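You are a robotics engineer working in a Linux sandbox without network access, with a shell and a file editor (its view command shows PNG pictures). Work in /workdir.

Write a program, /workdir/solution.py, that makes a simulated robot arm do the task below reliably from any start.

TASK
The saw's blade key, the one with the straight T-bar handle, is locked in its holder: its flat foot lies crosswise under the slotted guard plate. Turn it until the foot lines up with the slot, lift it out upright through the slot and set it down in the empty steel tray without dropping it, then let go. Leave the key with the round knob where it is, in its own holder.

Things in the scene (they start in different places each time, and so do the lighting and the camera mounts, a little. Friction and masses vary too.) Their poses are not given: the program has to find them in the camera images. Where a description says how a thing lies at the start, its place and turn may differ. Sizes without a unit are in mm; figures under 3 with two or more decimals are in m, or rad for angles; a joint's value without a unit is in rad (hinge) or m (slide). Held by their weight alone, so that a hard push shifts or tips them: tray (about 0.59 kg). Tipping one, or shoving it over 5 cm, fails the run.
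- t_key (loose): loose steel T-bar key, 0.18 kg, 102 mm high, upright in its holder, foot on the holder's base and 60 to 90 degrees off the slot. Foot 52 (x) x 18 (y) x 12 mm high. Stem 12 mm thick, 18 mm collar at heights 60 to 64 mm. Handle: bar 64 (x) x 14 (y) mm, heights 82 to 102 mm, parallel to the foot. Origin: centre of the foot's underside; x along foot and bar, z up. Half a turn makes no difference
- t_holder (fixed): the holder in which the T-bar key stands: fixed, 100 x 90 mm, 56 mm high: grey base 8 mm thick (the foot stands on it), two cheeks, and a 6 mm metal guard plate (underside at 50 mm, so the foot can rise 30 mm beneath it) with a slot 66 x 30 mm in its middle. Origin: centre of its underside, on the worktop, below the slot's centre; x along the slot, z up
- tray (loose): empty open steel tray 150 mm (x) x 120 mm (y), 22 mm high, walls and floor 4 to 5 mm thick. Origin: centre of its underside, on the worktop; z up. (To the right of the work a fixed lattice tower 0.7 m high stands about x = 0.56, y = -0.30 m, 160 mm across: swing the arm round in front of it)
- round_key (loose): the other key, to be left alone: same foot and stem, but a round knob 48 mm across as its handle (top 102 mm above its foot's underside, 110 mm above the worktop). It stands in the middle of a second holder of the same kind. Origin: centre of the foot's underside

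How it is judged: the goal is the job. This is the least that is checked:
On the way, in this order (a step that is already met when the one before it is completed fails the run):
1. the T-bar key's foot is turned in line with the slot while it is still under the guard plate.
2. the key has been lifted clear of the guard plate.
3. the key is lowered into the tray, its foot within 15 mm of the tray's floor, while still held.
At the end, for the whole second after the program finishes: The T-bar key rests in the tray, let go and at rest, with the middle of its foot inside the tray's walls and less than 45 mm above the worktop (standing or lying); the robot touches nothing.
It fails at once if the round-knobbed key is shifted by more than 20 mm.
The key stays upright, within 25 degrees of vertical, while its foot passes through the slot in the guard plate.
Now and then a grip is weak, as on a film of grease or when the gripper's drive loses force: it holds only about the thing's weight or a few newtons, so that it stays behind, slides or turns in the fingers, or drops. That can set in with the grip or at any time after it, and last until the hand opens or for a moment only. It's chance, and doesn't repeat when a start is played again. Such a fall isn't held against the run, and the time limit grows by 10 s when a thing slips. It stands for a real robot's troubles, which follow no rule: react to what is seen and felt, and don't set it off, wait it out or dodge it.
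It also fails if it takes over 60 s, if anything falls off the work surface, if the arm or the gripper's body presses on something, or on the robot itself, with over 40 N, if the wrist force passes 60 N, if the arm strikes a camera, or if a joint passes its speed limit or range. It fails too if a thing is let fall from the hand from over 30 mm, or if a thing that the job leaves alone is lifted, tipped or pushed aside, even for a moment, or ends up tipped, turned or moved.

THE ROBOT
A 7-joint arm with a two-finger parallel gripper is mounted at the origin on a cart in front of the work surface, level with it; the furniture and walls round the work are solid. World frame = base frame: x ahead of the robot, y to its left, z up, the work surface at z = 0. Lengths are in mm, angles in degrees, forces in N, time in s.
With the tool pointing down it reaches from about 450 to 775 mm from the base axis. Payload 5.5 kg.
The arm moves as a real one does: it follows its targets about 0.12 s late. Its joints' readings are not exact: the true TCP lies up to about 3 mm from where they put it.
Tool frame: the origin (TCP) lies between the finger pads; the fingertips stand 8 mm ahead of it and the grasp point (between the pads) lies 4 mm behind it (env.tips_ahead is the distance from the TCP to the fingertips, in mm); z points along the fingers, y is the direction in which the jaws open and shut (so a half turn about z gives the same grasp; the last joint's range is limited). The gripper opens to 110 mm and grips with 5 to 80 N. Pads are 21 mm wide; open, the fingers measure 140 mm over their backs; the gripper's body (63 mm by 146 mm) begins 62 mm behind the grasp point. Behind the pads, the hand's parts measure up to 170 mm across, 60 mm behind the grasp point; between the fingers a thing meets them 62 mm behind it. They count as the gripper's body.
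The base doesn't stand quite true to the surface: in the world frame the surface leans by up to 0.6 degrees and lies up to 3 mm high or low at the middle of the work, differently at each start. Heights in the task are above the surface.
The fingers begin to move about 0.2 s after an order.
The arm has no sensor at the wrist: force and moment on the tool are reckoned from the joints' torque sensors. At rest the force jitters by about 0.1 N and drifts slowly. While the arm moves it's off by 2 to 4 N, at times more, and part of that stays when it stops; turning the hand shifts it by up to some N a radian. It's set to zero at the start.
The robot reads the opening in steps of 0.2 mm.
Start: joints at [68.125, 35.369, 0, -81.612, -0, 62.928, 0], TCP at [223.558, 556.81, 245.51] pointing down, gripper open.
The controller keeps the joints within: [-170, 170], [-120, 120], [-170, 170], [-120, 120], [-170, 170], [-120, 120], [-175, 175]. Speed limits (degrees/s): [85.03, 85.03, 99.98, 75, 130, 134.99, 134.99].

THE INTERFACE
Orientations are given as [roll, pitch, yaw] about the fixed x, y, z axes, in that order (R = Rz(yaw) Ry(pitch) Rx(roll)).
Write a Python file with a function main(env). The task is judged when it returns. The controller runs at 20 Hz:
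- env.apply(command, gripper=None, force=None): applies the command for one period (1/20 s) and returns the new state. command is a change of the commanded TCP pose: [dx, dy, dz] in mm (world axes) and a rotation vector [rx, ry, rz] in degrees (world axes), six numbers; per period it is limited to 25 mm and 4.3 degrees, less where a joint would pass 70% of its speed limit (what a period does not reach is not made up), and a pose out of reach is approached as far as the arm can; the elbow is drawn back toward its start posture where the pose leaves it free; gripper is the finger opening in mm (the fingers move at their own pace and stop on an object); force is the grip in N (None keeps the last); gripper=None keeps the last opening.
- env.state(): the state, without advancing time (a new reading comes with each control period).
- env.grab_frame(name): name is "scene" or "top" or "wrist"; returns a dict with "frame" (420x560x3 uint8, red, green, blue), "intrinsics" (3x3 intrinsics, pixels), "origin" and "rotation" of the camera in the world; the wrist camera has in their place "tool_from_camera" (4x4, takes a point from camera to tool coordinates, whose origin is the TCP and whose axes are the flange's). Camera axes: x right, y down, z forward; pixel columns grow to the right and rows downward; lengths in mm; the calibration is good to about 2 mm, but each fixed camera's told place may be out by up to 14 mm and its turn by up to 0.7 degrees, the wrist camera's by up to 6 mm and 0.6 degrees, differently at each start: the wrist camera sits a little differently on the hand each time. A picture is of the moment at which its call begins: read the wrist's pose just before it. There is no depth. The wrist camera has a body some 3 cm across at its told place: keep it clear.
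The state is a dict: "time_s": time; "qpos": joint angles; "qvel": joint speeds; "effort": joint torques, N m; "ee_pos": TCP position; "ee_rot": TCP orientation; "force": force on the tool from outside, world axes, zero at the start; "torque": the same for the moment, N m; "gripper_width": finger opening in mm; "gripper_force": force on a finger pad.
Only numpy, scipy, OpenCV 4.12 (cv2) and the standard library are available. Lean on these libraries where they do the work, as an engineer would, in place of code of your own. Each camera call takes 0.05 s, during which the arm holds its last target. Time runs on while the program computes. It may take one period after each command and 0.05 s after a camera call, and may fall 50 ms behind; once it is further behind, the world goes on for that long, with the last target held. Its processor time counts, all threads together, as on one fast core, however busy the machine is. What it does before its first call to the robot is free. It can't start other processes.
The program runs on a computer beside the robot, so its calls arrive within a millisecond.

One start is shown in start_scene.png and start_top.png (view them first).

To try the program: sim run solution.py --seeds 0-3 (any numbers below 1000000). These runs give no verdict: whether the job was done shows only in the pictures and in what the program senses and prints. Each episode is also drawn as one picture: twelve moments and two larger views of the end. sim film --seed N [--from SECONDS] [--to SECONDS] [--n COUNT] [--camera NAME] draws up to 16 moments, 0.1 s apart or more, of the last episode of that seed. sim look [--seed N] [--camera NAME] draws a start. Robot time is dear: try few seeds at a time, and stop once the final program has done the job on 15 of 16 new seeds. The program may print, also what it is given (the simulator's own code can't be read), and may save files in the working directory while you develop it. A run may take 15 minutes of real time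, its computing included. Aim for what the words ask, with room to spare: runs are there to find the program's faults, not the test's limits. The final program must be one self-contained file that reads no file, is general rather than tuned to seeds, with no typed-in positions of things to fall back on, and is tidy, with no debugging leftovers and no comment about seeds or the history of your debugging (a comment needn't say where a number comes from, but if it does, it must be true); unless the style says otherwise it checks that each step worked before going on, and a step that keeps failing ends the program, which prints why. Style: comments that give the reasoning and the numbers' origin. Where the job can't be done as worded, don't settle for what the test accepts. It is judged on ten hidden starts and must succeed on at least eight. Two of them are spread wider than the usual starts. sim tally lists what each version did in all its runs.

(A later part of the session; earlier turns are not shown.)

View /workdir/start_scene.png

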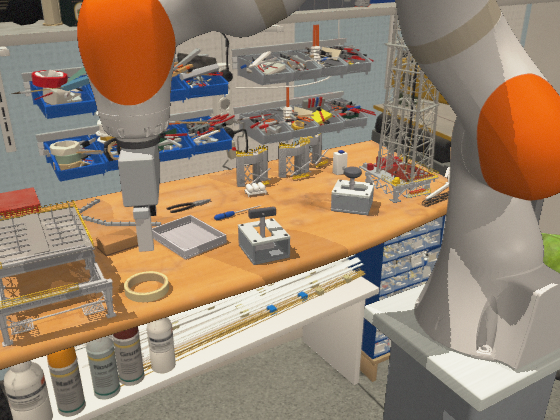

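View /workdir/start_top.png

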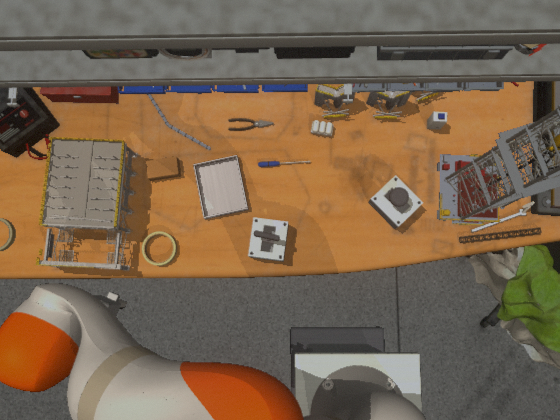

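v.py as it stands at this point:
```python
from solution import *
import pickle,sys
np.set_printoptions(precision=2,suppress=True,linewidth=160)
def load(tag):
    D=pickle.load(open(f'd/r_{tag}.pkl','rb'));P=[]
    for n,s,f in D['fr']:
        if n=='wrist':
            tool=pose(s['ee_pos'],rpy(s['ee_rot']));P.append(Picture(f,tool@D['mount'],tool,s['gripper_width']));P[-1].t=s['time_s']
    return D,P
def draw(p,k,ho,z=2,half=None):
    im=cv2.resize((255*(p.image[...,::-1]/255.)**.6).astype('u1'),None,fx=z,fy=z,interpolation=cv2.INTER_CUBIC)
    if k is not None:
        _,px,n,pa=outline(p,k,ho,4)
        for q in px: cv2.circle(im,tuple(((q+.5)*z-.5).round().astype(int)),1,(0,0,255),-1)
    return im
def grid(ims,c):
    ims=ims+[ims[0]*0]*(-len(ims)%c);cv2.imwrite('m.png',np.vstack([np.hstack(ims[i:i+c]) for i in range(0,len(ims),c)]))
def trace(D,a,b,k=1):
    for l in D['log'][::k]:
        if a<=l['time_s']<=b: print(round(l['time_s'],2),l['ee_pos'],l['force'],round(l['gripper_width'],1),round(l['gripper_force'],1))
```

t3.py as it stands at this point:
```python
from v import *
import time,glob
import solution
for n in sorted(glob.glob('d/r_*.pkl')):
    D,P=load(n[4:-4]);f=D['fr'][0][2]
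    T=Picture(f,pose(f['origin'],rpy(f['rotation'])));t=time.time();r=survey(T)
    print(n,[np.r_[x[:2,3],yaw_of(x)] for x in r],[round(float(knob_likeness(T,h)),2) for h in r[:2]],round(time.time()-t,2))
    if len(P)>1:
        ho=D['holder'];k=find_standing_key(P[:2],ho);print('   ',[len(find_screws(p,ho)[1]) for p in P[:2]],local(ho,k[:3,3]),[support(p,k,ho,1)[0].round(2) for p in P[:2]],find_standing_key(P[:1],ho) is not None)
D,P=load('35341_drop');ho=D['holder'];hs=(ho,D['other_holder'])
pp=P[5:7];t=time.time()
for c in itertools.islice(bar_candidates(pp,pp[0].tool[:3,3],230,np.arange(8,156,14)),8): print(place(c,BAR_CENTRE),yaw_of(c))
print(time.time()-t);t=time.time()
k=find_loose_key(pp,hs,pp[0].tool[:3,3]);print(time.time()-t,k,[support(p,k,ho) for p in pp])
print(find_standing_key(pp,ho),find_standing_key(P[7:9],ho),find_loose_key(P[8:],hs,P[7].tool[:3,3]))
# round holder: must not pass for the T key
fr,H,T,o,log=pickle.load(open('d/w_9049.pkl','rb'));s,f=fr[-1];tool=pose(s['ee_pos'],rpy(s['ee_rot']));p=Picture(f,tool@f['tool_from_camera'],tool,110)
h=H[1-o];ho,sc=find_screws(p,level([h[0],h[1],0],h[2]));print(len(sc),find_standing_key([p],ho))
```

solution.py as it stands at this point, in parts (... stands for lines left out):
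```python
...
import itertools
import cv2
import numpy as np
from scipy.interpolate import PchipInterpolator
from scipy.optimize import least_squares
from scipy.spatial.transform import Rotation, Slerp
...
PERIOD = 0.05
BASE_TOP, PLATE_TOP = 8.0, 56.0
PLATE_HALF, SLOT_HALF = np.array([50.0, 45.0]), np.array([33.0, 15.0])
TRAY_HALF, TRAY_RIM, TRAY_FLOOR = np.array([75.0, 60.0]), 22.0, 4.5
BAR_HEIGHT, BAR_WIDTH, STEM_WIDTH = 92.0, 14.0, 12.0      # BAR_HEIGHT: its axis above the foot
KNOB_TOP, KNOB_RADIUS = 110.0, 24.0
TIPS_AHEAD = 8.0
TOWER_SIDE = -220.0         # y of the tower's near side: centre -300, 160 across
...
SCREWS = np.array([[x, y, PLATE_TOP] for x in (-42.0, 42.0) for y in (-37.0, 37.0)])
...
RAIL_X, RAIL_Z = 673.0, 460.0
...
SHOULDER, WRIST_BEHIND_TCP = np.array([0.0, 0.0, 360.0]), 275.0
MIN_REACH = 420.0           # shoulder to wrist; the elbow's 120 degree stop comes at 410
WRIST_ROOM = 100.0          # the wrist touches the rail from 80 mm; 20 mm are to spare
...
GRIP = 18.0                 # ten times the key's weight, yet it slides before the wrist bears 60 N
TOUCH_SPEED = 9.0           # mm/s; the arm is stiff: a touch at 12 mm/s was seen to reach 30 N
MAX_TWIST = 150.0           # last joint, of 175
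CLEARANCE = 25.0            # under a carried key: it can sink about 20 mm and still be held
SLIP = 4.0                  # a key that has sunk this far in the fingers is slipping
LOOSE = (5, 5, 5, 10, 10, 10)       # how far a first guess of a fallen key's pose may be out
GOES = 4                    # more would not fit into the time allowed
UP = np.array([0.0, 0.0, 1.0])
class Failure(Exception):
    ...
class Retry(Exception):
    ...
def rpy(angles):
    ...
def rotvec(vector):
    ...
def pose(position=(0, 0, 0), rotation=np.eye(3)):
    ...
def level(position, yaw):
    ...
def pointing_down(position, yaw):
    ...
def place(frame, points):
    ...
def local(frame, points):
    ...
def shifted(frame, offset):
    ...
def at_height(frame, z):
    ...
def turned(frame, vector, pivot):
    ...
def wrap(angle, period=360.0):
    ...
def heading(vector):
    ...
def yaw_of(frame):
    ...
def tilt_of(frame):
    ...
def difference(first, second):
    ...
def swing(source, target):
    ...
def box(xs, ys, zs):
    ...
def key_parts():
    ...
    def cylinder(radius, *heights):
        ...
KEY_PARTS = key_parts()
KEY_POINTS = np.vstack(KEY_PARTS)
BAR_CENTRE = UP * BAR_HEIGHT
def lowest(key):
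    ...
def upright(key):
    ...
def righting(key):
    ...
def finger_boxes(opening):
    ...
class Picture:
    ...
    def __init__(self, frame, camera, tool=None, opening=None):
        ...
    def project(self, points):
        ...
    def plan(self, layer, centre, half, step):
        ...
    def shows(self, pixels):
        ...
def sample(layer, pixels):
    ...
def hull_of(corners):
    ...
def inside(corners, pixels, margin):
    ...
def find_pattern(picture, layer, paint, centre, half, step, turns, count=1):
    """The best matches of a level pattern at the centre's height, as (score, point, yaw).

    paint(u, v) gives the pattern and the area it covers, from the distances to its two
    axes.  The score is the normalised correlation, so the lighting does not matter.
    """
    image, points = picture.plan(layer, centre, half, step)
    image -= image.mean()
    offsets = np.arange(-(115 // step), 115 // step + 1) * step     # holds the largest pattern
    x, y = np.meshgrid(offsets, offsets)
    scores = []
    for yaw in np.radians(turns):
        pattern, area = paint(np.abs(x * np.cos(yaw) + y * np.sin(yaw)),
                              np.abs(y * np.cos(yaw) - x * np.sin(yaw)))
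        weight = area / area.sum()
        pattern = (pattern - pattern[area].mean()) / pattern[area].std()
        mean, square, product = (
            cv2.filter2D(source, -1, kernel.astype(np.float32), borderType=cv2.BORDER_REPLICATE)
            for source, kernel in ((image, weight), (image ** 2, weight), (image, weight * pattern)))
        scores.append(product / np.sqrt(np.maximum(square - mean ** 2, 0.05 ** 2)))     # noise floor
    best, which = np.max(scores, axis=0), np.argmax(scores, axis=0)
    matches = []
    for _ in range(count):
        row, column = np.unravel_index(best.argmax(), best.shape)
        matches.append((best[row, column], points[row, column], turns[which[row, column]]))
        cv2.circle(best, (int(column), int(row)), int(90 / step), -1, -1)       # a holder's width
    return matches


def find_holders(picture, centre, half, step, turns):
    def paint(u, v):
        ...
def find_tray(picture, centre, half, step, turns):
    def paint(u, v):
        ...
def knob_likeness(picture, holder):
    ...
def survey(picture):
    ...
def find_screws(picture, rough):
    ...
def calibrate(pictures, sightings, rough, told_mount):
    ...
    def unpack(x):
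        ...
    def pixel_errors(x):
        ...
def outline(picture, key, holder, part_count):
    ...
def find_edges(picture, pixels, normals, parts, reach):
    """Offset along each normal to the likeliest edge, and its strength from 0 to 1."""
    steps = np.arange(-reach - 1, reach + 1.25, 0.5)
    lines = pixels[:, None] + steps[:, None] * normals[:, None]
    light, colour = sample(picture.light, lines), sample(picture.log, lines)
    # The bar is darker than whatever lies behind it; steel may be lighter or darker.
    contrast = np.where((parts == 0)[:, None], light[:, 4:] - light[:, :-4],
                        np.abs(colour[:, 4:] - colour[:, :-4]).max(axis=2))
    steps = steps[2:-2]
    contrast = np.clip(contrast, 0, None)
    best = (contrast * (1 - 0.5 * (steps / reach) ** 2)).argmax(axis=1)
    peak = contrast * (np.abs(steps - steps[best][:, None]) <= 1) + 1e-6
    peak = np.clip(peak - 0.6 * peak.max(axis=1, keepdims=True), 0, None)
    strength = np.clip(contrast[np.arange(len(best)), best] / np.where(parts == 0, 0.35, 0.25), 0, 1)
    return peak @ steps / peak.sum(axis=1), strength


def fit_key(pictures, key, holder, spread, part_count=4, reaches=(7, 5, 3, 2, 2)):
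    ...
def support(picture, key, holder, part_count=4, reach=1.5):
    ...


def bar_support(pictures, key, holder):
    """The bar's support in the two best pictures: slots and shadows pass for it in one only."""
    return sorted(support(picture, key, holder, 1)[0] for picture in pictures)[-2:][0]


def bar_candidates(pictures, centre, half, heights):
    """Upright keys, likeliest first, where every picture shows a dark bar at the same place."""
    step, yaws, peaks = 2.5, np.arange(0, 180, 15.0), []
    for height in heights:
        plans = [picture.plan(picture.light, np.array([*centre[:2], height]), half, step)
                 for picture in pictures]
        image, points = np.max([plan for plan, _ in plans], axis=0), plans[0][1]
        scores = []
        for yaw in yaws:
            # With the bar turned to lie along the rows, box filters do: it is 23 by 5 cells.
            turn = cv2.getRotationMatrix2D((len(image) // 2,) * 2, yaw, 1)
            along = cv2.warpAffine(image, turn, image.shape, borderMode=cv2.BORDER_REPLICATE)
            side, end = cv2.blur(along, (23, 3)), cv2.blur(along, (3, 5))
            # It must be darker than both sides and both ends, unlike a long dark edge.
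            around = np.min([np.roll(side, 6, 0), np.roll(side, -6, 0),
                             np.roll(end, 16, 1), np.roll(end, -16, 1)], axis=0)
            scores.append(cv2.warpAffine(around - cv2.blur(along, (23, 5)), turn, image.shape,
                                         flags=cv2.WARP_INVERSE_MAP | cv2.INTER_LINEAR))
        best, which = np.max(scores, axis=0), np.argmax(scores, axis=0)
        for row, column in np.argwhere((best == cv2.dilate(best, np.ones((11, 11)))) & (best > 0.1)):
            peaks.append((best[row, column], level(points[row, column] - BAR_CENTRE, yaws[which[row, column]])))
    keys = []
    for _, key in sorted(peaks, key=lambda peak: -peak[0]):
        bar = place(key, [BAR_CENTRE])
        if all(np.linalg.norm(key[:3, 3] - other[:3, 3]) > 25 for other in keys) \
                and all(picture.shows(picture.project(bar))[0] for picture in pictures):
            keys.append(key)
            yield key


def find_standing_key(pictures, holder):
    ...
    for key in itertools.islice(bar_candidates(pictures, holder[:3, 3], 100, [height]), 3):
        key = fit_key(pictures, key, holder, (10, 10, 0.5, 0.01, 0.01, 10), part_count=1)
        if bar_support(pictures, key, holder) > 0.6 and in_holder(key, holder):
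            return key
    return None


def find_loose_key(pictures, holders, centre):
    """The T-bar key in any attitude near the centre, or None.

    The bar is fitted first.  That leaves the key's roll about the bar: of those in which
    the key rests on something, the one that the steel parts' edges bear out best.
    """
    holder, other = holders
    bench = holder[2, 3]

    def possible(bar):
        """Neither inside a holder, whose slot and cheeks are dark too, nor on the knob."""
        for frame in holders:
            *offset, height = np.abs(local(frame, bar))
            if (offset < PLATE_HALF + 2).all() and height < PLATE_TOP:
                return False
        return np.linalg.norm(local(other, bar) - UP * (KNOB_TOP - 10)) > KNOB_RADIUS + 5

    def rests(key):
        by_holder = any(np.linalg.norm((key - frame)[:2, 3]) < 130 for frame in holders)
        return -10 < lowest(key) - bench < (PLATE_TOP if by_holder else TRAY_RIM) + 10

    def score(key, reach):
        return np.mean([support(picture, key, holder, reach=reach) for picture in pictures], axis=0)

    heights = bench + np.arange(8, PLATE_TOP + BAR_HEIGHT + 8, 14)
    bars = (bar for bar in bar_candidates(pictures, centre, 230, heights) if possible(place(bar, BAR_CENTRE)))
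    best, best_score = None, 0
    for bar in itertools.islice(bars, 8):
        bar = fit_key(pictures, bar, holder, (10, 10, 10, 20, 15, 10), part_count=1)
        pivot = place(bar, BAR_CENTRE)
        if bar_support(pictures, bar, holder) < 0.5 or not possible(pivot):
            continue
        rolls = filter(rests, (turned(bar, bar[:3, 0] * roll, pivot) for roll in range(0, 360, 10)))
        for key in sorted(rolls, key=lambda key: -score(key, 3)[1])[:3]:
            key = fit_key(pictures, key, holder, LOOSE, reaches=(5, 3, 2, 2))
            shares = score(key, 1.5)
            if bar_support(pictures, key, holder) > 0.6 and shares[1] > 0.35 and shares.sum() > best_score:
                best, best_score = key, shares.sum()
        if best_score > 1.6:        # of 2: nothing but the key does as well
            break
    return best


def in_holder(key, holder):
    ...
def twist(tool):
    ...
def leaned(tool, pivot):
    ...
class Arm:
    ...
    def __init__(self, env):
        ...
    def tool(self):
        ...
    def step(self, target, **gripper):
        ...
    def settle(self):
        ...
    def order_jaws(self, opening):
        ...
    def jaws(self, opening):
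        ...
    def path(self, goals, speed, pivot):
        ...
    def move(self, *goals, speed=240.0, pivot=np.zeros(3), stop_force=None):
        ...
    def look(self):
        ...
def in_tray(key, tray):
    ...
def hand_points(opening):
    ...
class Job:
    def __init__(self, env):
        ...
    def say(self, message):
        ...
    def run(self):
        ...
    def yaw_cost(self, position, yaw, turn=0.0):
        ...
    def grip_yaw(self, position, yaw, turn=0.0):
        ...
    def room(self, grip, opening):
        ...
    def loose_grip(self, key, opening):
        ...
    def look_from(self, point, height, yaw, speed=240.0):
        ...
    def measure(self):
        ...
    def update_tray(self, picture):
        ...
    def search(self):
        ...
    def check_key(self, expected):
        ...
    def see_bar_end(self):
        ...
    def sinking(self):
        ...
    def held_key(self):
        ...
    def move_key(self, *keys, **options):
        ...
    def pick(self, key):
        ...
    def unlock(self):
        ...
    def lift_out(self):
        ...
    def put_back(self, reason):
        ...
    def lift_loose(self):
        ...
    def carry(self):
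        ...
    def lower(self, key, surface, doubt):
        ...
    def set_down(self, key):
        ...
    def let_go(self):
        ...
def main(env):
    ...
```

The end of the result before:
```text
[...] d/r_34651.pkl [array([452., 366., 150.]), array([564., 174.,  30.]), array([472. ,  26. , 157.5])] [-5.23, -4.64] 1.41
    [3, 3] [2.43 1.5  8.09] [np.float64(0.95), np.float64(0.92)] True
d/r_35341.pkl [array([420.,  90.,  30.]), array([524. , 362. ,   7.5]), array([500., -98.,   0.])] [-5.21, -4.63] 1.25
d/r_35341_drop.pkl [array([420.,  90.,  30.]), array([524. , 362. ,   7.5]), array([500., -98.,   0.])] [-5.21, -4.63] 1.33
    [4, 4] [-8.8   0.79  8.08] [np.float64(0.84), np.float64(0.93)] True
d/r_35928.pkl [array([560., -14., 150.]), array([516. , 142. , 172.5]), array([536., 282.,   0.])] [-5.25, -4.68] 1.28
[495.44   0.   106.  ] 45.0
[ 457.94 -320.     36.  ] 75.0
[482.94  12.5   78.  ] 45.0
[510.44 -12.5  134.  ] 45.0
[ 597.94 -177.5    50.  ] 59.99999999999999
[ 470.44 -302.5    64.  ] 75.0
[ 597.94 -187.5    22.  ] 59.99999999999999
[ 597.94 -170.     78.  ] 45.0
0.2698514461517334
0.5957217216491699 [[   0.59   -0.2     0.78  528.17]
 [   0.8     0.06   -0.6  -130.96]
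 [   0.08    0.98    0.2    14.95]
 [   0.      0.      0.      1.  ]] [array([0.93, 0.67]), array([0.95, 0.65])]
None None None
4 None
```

```bash
cd /workdir; python3 - <<'E'
s=open('solution.py').read()
i=s.index("    step, yaws, peaks = 2.5");j=s.index("        best, which = np.max(scores, axis=0), np.argmax(scores, axis=0)\n        for row",i)
s=s[:i]+'''    def likeness(image, yaw):
        # With the bar turned to lie along the rows, box filters do: it is 23 by 5 cells of 2.5 mm.
        turn = cv2.getRotationMatrix2D((len(image) // 2,) * 2, yaw, 1)
        along = cv2.warpAffine(image, turn, image.shape, borderMode=cv2.BORDER_REPLICATE)
        side, end = cv2.blur(along, (23, 3)), cv2.blur(along, (3, 5))
        # It must be darker than both sides and both ends, unlike a long dark edge.
        around = np.min([np.roll(side, 6, 0), np.roll(side, -6, 0),
                         np.roll(end, 16, 1), np.roll(end, -16, 1)], axis=0)
        return cv2.warpAffine(around - cv2.blur(along, (23, 5)), turn, image.shape,
                              flags=cv2.WARP_INVERSE_MAP | cv2.INTER_LINEAR)

    yaws, peaks = np.arange(0, 180, 15.0), []
    for height in heights:
        plans = [picture.plan(picture.light, np.array([*centre[:2], height]), half, 2.5)
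                 for picture in pictures]
        points = plans[0][1]
        scores = [np.min([likeness(image, yaw) for image, _ in plans], axis=0) for yaw in yaws]
'''+s[j:]
s=s.replace("itertools.islice(bars, 8)","itertools.islice(bars, 10)")
open('solution.py','w').write(s)
E
python3 t3.py | tail -16
cat > drop.py <<'E'
SUF='_drop'
_ph=getattr(Job,PHASE)
ST={'t':None}
def ph(self,*a):
    if ST['t'] is None: ST['t']=len(self.arm.env.log)+DELAY
    return _ph(self,*a)
setattr(Job,PHASE,ph)
def HOOK(r,k):
    if ST['t'] is not None:
        n=len(r.log)-ST['t']
        if n==0: return dict(gripper=17)
        if n==4: return dict(gripper=0)
E
cat > dt.sh <<'E'
#!/bin/bash
# usage: dt.sh seed phase delay
(cat solution.py harness.py; echo "PHASE='$2';DELAY=$3"; cat drop.py) > dev_$1.py; sim run dev_$1.py --seeds $1 | grep -v "bar end"
E
chmod +x dt.sh; ./dt.sh 1 carry 22
```

```text
[ 597.94 -172.5    78.  ] 59.99999999999999
[ 465.44 -312.5    50.  ] 75.0
[ 595.44 -165.    106.  ] 59.99999999999999
[467.94  25.    50.  ] 59.99999999999999
[447.94  37.5   22.  ] 0.0
[ 477.94 -295.     78.  ] 75.0
0.5400407314300537
0.833641529083252 [[   0.59   -0.2     0.78  528.17]
 [   0.8     0.06   -0.6  -130.96]
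 [   0.08    0.98    0.2    14.95]
 [   0.      0.      0.      1.  ]] [array([0.93, 0.67]), array([0.95, 0.65])]
None None [[  0.85   0.52   0.1  462.78]
 [  0.47  -0.83   0.3   14.33]
 [  0.24  -0.21  -0.95 133.01]
 [  0.     0.     0.     1.  ]]
4 None
seed 1: ran (8.42 s, 0.82 s of it while the program computed)
  peaks (forces smoothed over 0.04 s; joint_speed as a share of its limit): {'wrist_N': 3.4, 'joint_speed': 0.54}
  printed:
    stopped: the wrist pictures of the holder and the key do not agree
    tag 35341
seed 1 drawn, picture: /workdir/pics/film_11_1.png
1 run
```

```bash
cd /workdir; python3 - <<'E'
from v import *
D,P=load('35341_drop');ho=D['holder'];print(ho,D['mount'])
S=[find_screws(p,level([433,73,0],30)) for p in P]
print([(len(s[1]),s[0][:3,3],yaw_of(s[0]),yaw_of(p.tool)) for s,p in zip(S,P)])
for n in(2,3,4):
    h,m,e=calibrate(P[:n],[s[1] for s in S[:n]],S[n-1][0],D['mount']);print(h[:3,3],e)
    for key in itertools.islice(bar_candidates(P[:n],h[:3,3],100,[h[2,3]+100]),3):
        k=fit_key(P[:n], key, h, (10, 10, 0.5, 0.01, 0.01, 10), part_count=1);print('  ',local(h,key[:3,3]),local(h,k[:3,3]),[support(p,k,h,1)[0] for p in P[:n]])
grid([draw(p,None,ho,1) for p in P],2)
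E
```

View /workdir/m.png

```text
[[  0.86  -0.51   0.   432.99]
 [  0.51   0.86  -0.    73.62]
 [ -0.     0.     1.     1.29]
 [  0.     0.     0.     1.  ]] [[  -0.      0.95    0.3   -76.7 ]
 [  -1.     -0.     -0.     -5.79]
 [   0.     -0.3     0.95 -129.26]
 [   0.      0.      0.      1.  ]]
[(4, array([427.86,  75.88,  -0.  ]), np.float64(29.999999999999996), np.float64(-149.99923750479488)), (4, array([431.47,  78.68,  -0.  ]), np.float64(29.999999999999996), np.float64(165.034390688955)), (4, array([427.82,  76.01,  -0.  ]), np.float64(29.999999999999996), np.float64(-150.04096608471056)), (3, array([431.41,  69.32,   0.  ]), np.float64(29.999999999999996), np.float64(-60.01414327944542))]
[432.92  73.63   1.3 ] 0.09912750547852056
   [-3.03  4.72  7.99] [-5.08  3.27  7.92] [np.float64(0.5347012308566961), np.float64(0.4776425235485905)]
[432.91  73.64   1.28] 0.08881463560460645
   [1.67 7.74 7.99] [1.02 6.6  7.89] [np.float64(0.4276698988311146), np.float64(0.36829879641117536), np.float64(0.40207317118742036)]
[432.99  73.61   1.29] 0.07916622495426395
   [1.66 7.74 7.99] [0.95 6.94 7.84] [np.float64(0.23629610100570986), np.float64(0.1747595358393334), np.float64(0.21242274125097269), np.float64(0.33916773473409784)]
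```

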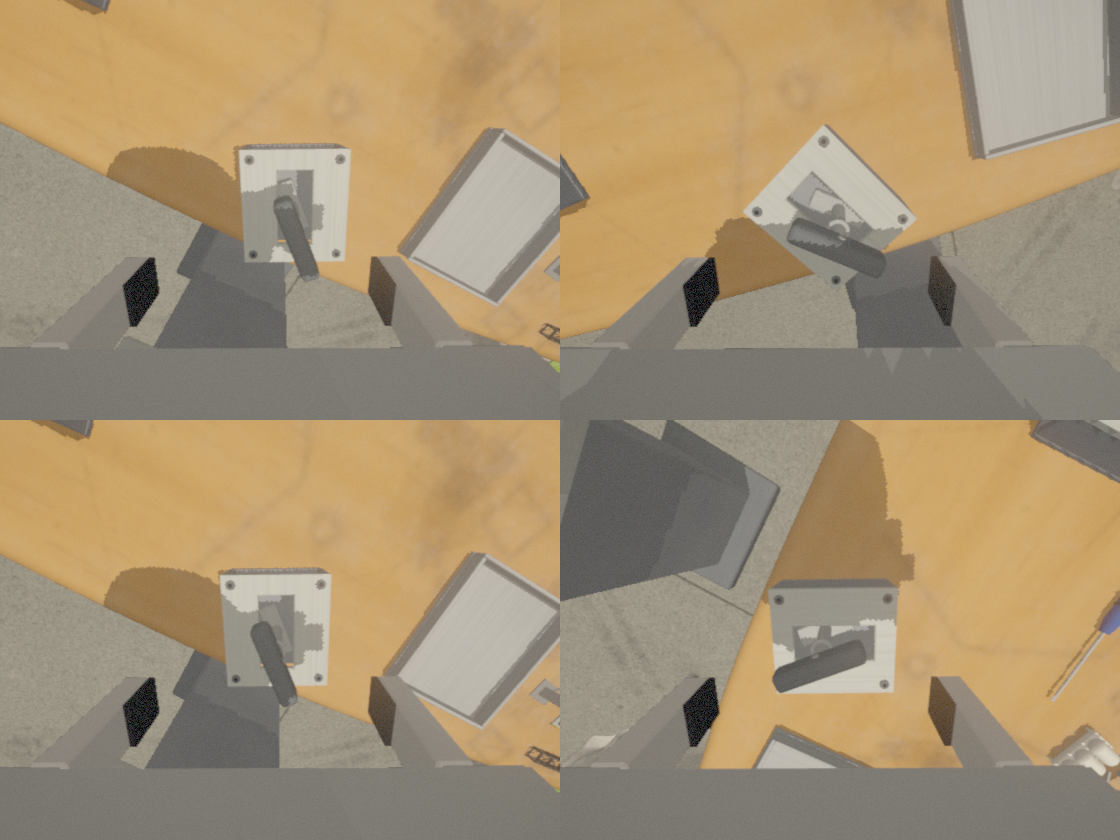

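```bash
cd /workdir; mv d/r_35341_drop.pkl d/r_35341_a.pkl; python3 - <<'E'
s=open('solution.py').read()
def rep(a,b):
    global s
    assert s.count(a)==1,(s.count(a),a)
    s=s.replace(a,b)
def between(a,b,new):
    global s
    i=s.index(a);j=s.index(b,i);s=s[:i]+new+s[j:]
between('def bar_candidates','def find_loose_key','''def bar_likeness(image, yaw):
    """For each cell of a plan view in 2.5 mm cells, how well a dark bar at this yaw fits, up to 1."""
    # With the bar turned to lie along the rows, box filters do: it is 26 by 6 to 10 cells.
    turn = cv2.getRotationMatrix2D((len(image) // 2,) * 2, yaw, 1)
    image = cv2.warpAffine(image, turn, image.shape, borderMode=cv2.BORDER_REPLICATE)
    edges = 0
    for axis, distance, length, slack, share in ((0, 4, (23, 1), (3, 1), 0.35), (1, 13, (1, 5), (1, 3), 0.15)):
        rise = (np.roll(image, -1, axis) - np.roll(image, 1, axis)) / BAR_EDGE
        for side in (-1, 1):
            edge = cv2.blur(cv2.dilate(np.clip(side * rise, 0, 1), np.ones(slack)), length)
            edges = edges + share * np.roll(edge, -side * distance, axis)
    # Busy clutter has edges everywhere, but is not darker than its surroundings.
    flank = cv2.blur(image, (23, 3))
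    darker = (np.roll(flank, 6, 0) + np.roll(flank, -6, 0)) / 2 - cv2.blur(image, (23, 5))
    return cv2.warpAffine(edges * np.clip(darker / BAR_EDGE, 0, 1), turn, image.shape,
                          flags=cv2.WARP_INVERSE_MAP | cv2.INTER_LINEAR)


def bar_candidates(pictures, centre, half, heights, spacing):
    """Upright keys, likeliest first, where the pictures show a dark bar at the same place."""
    yaws, peaks = np.arange(0, 180, 12.0), []
    for height in heights:
        plans = [picture.plan(picture.light, np.array([*centre[:2], height]), half, 2.5)
                 for picture in pictures]
        points = plans[0][1]
        scores = [np.mean([bar_likeness(image, yaw) for image, _ in plans], axis=0) for yaw in yaws]
        best, which = np.max(scores, axis=0), np.argmax(scores, axis=0)
        for cell in zip(*np.nonzero((best == cv2.dilate(best, np.ones((5, 5)))) & (best > 0.4))):
            peaks.append((best[cell], points[cell], yaws[which[cell]]))
    taken = []
    for _, point, yaw in sorted(peaks, key=lambda peak: -peak[0]):
        if all(np.linalg.norm(point - other) > spacing for other in taken):
            taken.append(point)
            yield level(point - BAR_CENTRE, yaw)


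def find_standing_key(pictures, holder):
    """The T-bar key standing in this holder, or None."""
    height = holder[2, 3] + BASE_TOP + BAR_HEIGHT
    fits = [fit_key(pictures, key, holder, (10, 10, 0.5, 0.01, 0.01, 10), part_count=1)
            for key in itertools.islice(bar_candidates(pictures, holder[:3, 3], 100, [height], 8), 4)]
    scored = [(bar_support(pictures, key, holder), key) for key in fits if in_holder(key, holder)]
    score, key = max(scored, key=lambda pair: pair[0], default=(0, None))
    return key if score > 0.62 else None


''')
rep("230, heights)","230, heights, 25)")
rep("np.where(parts == 0, 0.35, 0.25)","np.where(parts == 0, BAR_EDGE, STEEL_EDGE)")
rep("GOES = 4 ","BAR_EDGE, STEEL_EDGE = 0.35, 0.25   # steps in log brightness that count as a full edge\nGOES = 4 ")
rep("(offset < PLATE_HALF + 2).all() and height < PLATE_TOP:","(offset < PLATE_HALF + 4).all() and height < PLATE_TOP:")
open('solution.py','w').write(s)
E
cat > t3.py <<'E'
from v import *
import time,glob
def rep(P,h):
    for pp in [[p] for p in P]+[P[:2]]+[P]:
        o=[]
        for key in itertools.islice(bar_candidates(pp,h[:3,3],100,[h[2,3]+100],8),4):
            k=fit_key(pp, key, h, (10, 10, 0.5, 0.01, 0.01, 10), part_count=1);o.append(np.r_[local(h,k[:3,3])[:2],bar_support(pp,k,h)])
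        print('   ',len(pp),*o)
for n,c in(('15175',2),('34651',2),('35341_a',4)):
    D,P=load(n);h=D['holder'];P=P[:c]
    S=[find_screws(p,h) for p in P];h,m,e=calibrate(P,[s[1] for s in S],S[0][0],D['mount']);print(n);rep(P,h)
fr,H,T,o,log=pickle.load(open('d/w_9049.pkl','rb'));P=[]
for s,f in fr: tool=pose(s['ee_pos'],rpy(s['ee_rot']));P.append(Picture(f,tool@f['tool_from_camera'],tool,110))
h=H[o];h=level([h[0],h[1],0],h[2]);S=[find_screws(p,h) for p in P[:4]];h,m,e=calibrate(P[:4],[s[1] for s in S],S[0][0],f['tool_from_camera']);print(9049);rep(P[:4],h)
h=H[1-o];ho,sc=find_screws(P[-1],level([h[0],h[1],0],h[2]));print('round');rep(P[-1:],ho)
E
python3 t3.py; sed -i "s/^SUF='_drop'/SUF=f'_{PHASE}{DELAY}'/" drop.py
```

```text
15175
    1 [-0.54  0.5   0.95] [60.36 92.8   0.  ] [112.74 -23.93   0.  ] [118.93 -40.49   0.  ]
    1 [100.04  14.17   0.16] [90.63 18.49  0.36] [-14.66  58.72   0.49] [-1.27  0.35  0.92]
    2 [-1.24  0.46  0.92] [110.68   0.77   0.  ] [112.14  -7.17   0.  ] [ 78.09 -11.04   0.53]
    2 [-1.24  0.46  0.92] [110.68   0.77   0.  ] [112.14  -7.17   0.  ] [ 78.09 -11.04   0.53]
34651
    1 [2.66 1.47 0.94] [16.61 89.04  0.29] [41.99 91.83  0.  ] [26.51 84.45  0.19]
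    1 [2.54 1.33 0.91] [ 89.56 -31.2    0.05] [-7.51 -4.7   0.35] [-30.3   81.99   0.03]
    2 [2.57 1.33 0.91] [12.15 89.24  0.01] [ 82.79 -53.2    0.14] [-23.95 -15.03   0.26]
    2 [2.57 1.33 0.91] [12.15 89.24  0.01] [ 82.79 -53.2    0.14] [-23.95 -15.03   0.26]
35341_a
    1 [-8.87  0.72  0.83] [-55.05 -68.31   0.  ] [16.39  2.17  0.22] [  39.19 -110.88    0.34]
    1 [-8.53  0.47  0.65] [32.73 90.71  0.05] [-77.99 -30.13   0.26] [-88.49 -21.15   0.01]
    1 [-8.92  0.6   0.87] [-49.28 108.86   0.  ] [-17.8  -89.68   0.36] [-43.38 100.56   0.02]
    1 [-8.1  -0.09  0.73] [-48.81  86.15   0.5 ] [-93.77 -40.21   0.  ] [-61.26  93.57   0.3 ]
    2 [-8.68  0.91  0.64] [-76.64 -44.04   0.02] [-43.92  90.2    0.  ] [-70.45  60.6    0.  ]
    4 [-8.38  0.66  0.84] [-48.81  86.15   0.05] [-61.26  93.58   0.02] [-99.48 -46.62   0.  ]
9049
    1 [19.89 -2.32  1.  ] [93.33 55.44  0.55] [110.24 -46.     0.  ] [75.31 93.93  0.2 ]
    1 [19.29 -2.5   0.98] [-28.53  89.76   0.06] [ 88.08 -29.52   0.01] [-6.08 -8.59  0.31]
    1 [19.89 -2.33  1.  ] [-85.84  14.42   0.01] [77.61 62.28  0.02] [-94.96  73.73   0.  ]
    1 [19.66 -2.63  0.99] [-74.07 -71.73   0.03] [-98.36  63.08   0.  ] [53.54 62.38  0.56]
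    2 [20.2 -2.2  0.9] [16.34 11.39  0.65] [71.3  88.34  0.  ] [91.78 65.56  0.  ]
    4 [19.93 -2.46  1.  ] [92.36 70.83  0.07] [89.17 41.41  0.11] [77.21 63.29  0.04]
round
    1 [95.89 -3.05  0.64] [104.05 -23.55   0.61] [117.84 -60.25   0.51] [-4.77 17.55  0.43]
    1 [95.89 -3.05  0.64] [104.05 -23.55   0.61] [117.84 -60.25   0.51] [-4.77 17.55  0.43]
    1 [95.89 -3.05  0.64] [104.05 -23.55   0.61] [117.84 -60.25   0.51] [-4.77 17.55  0.43]
```

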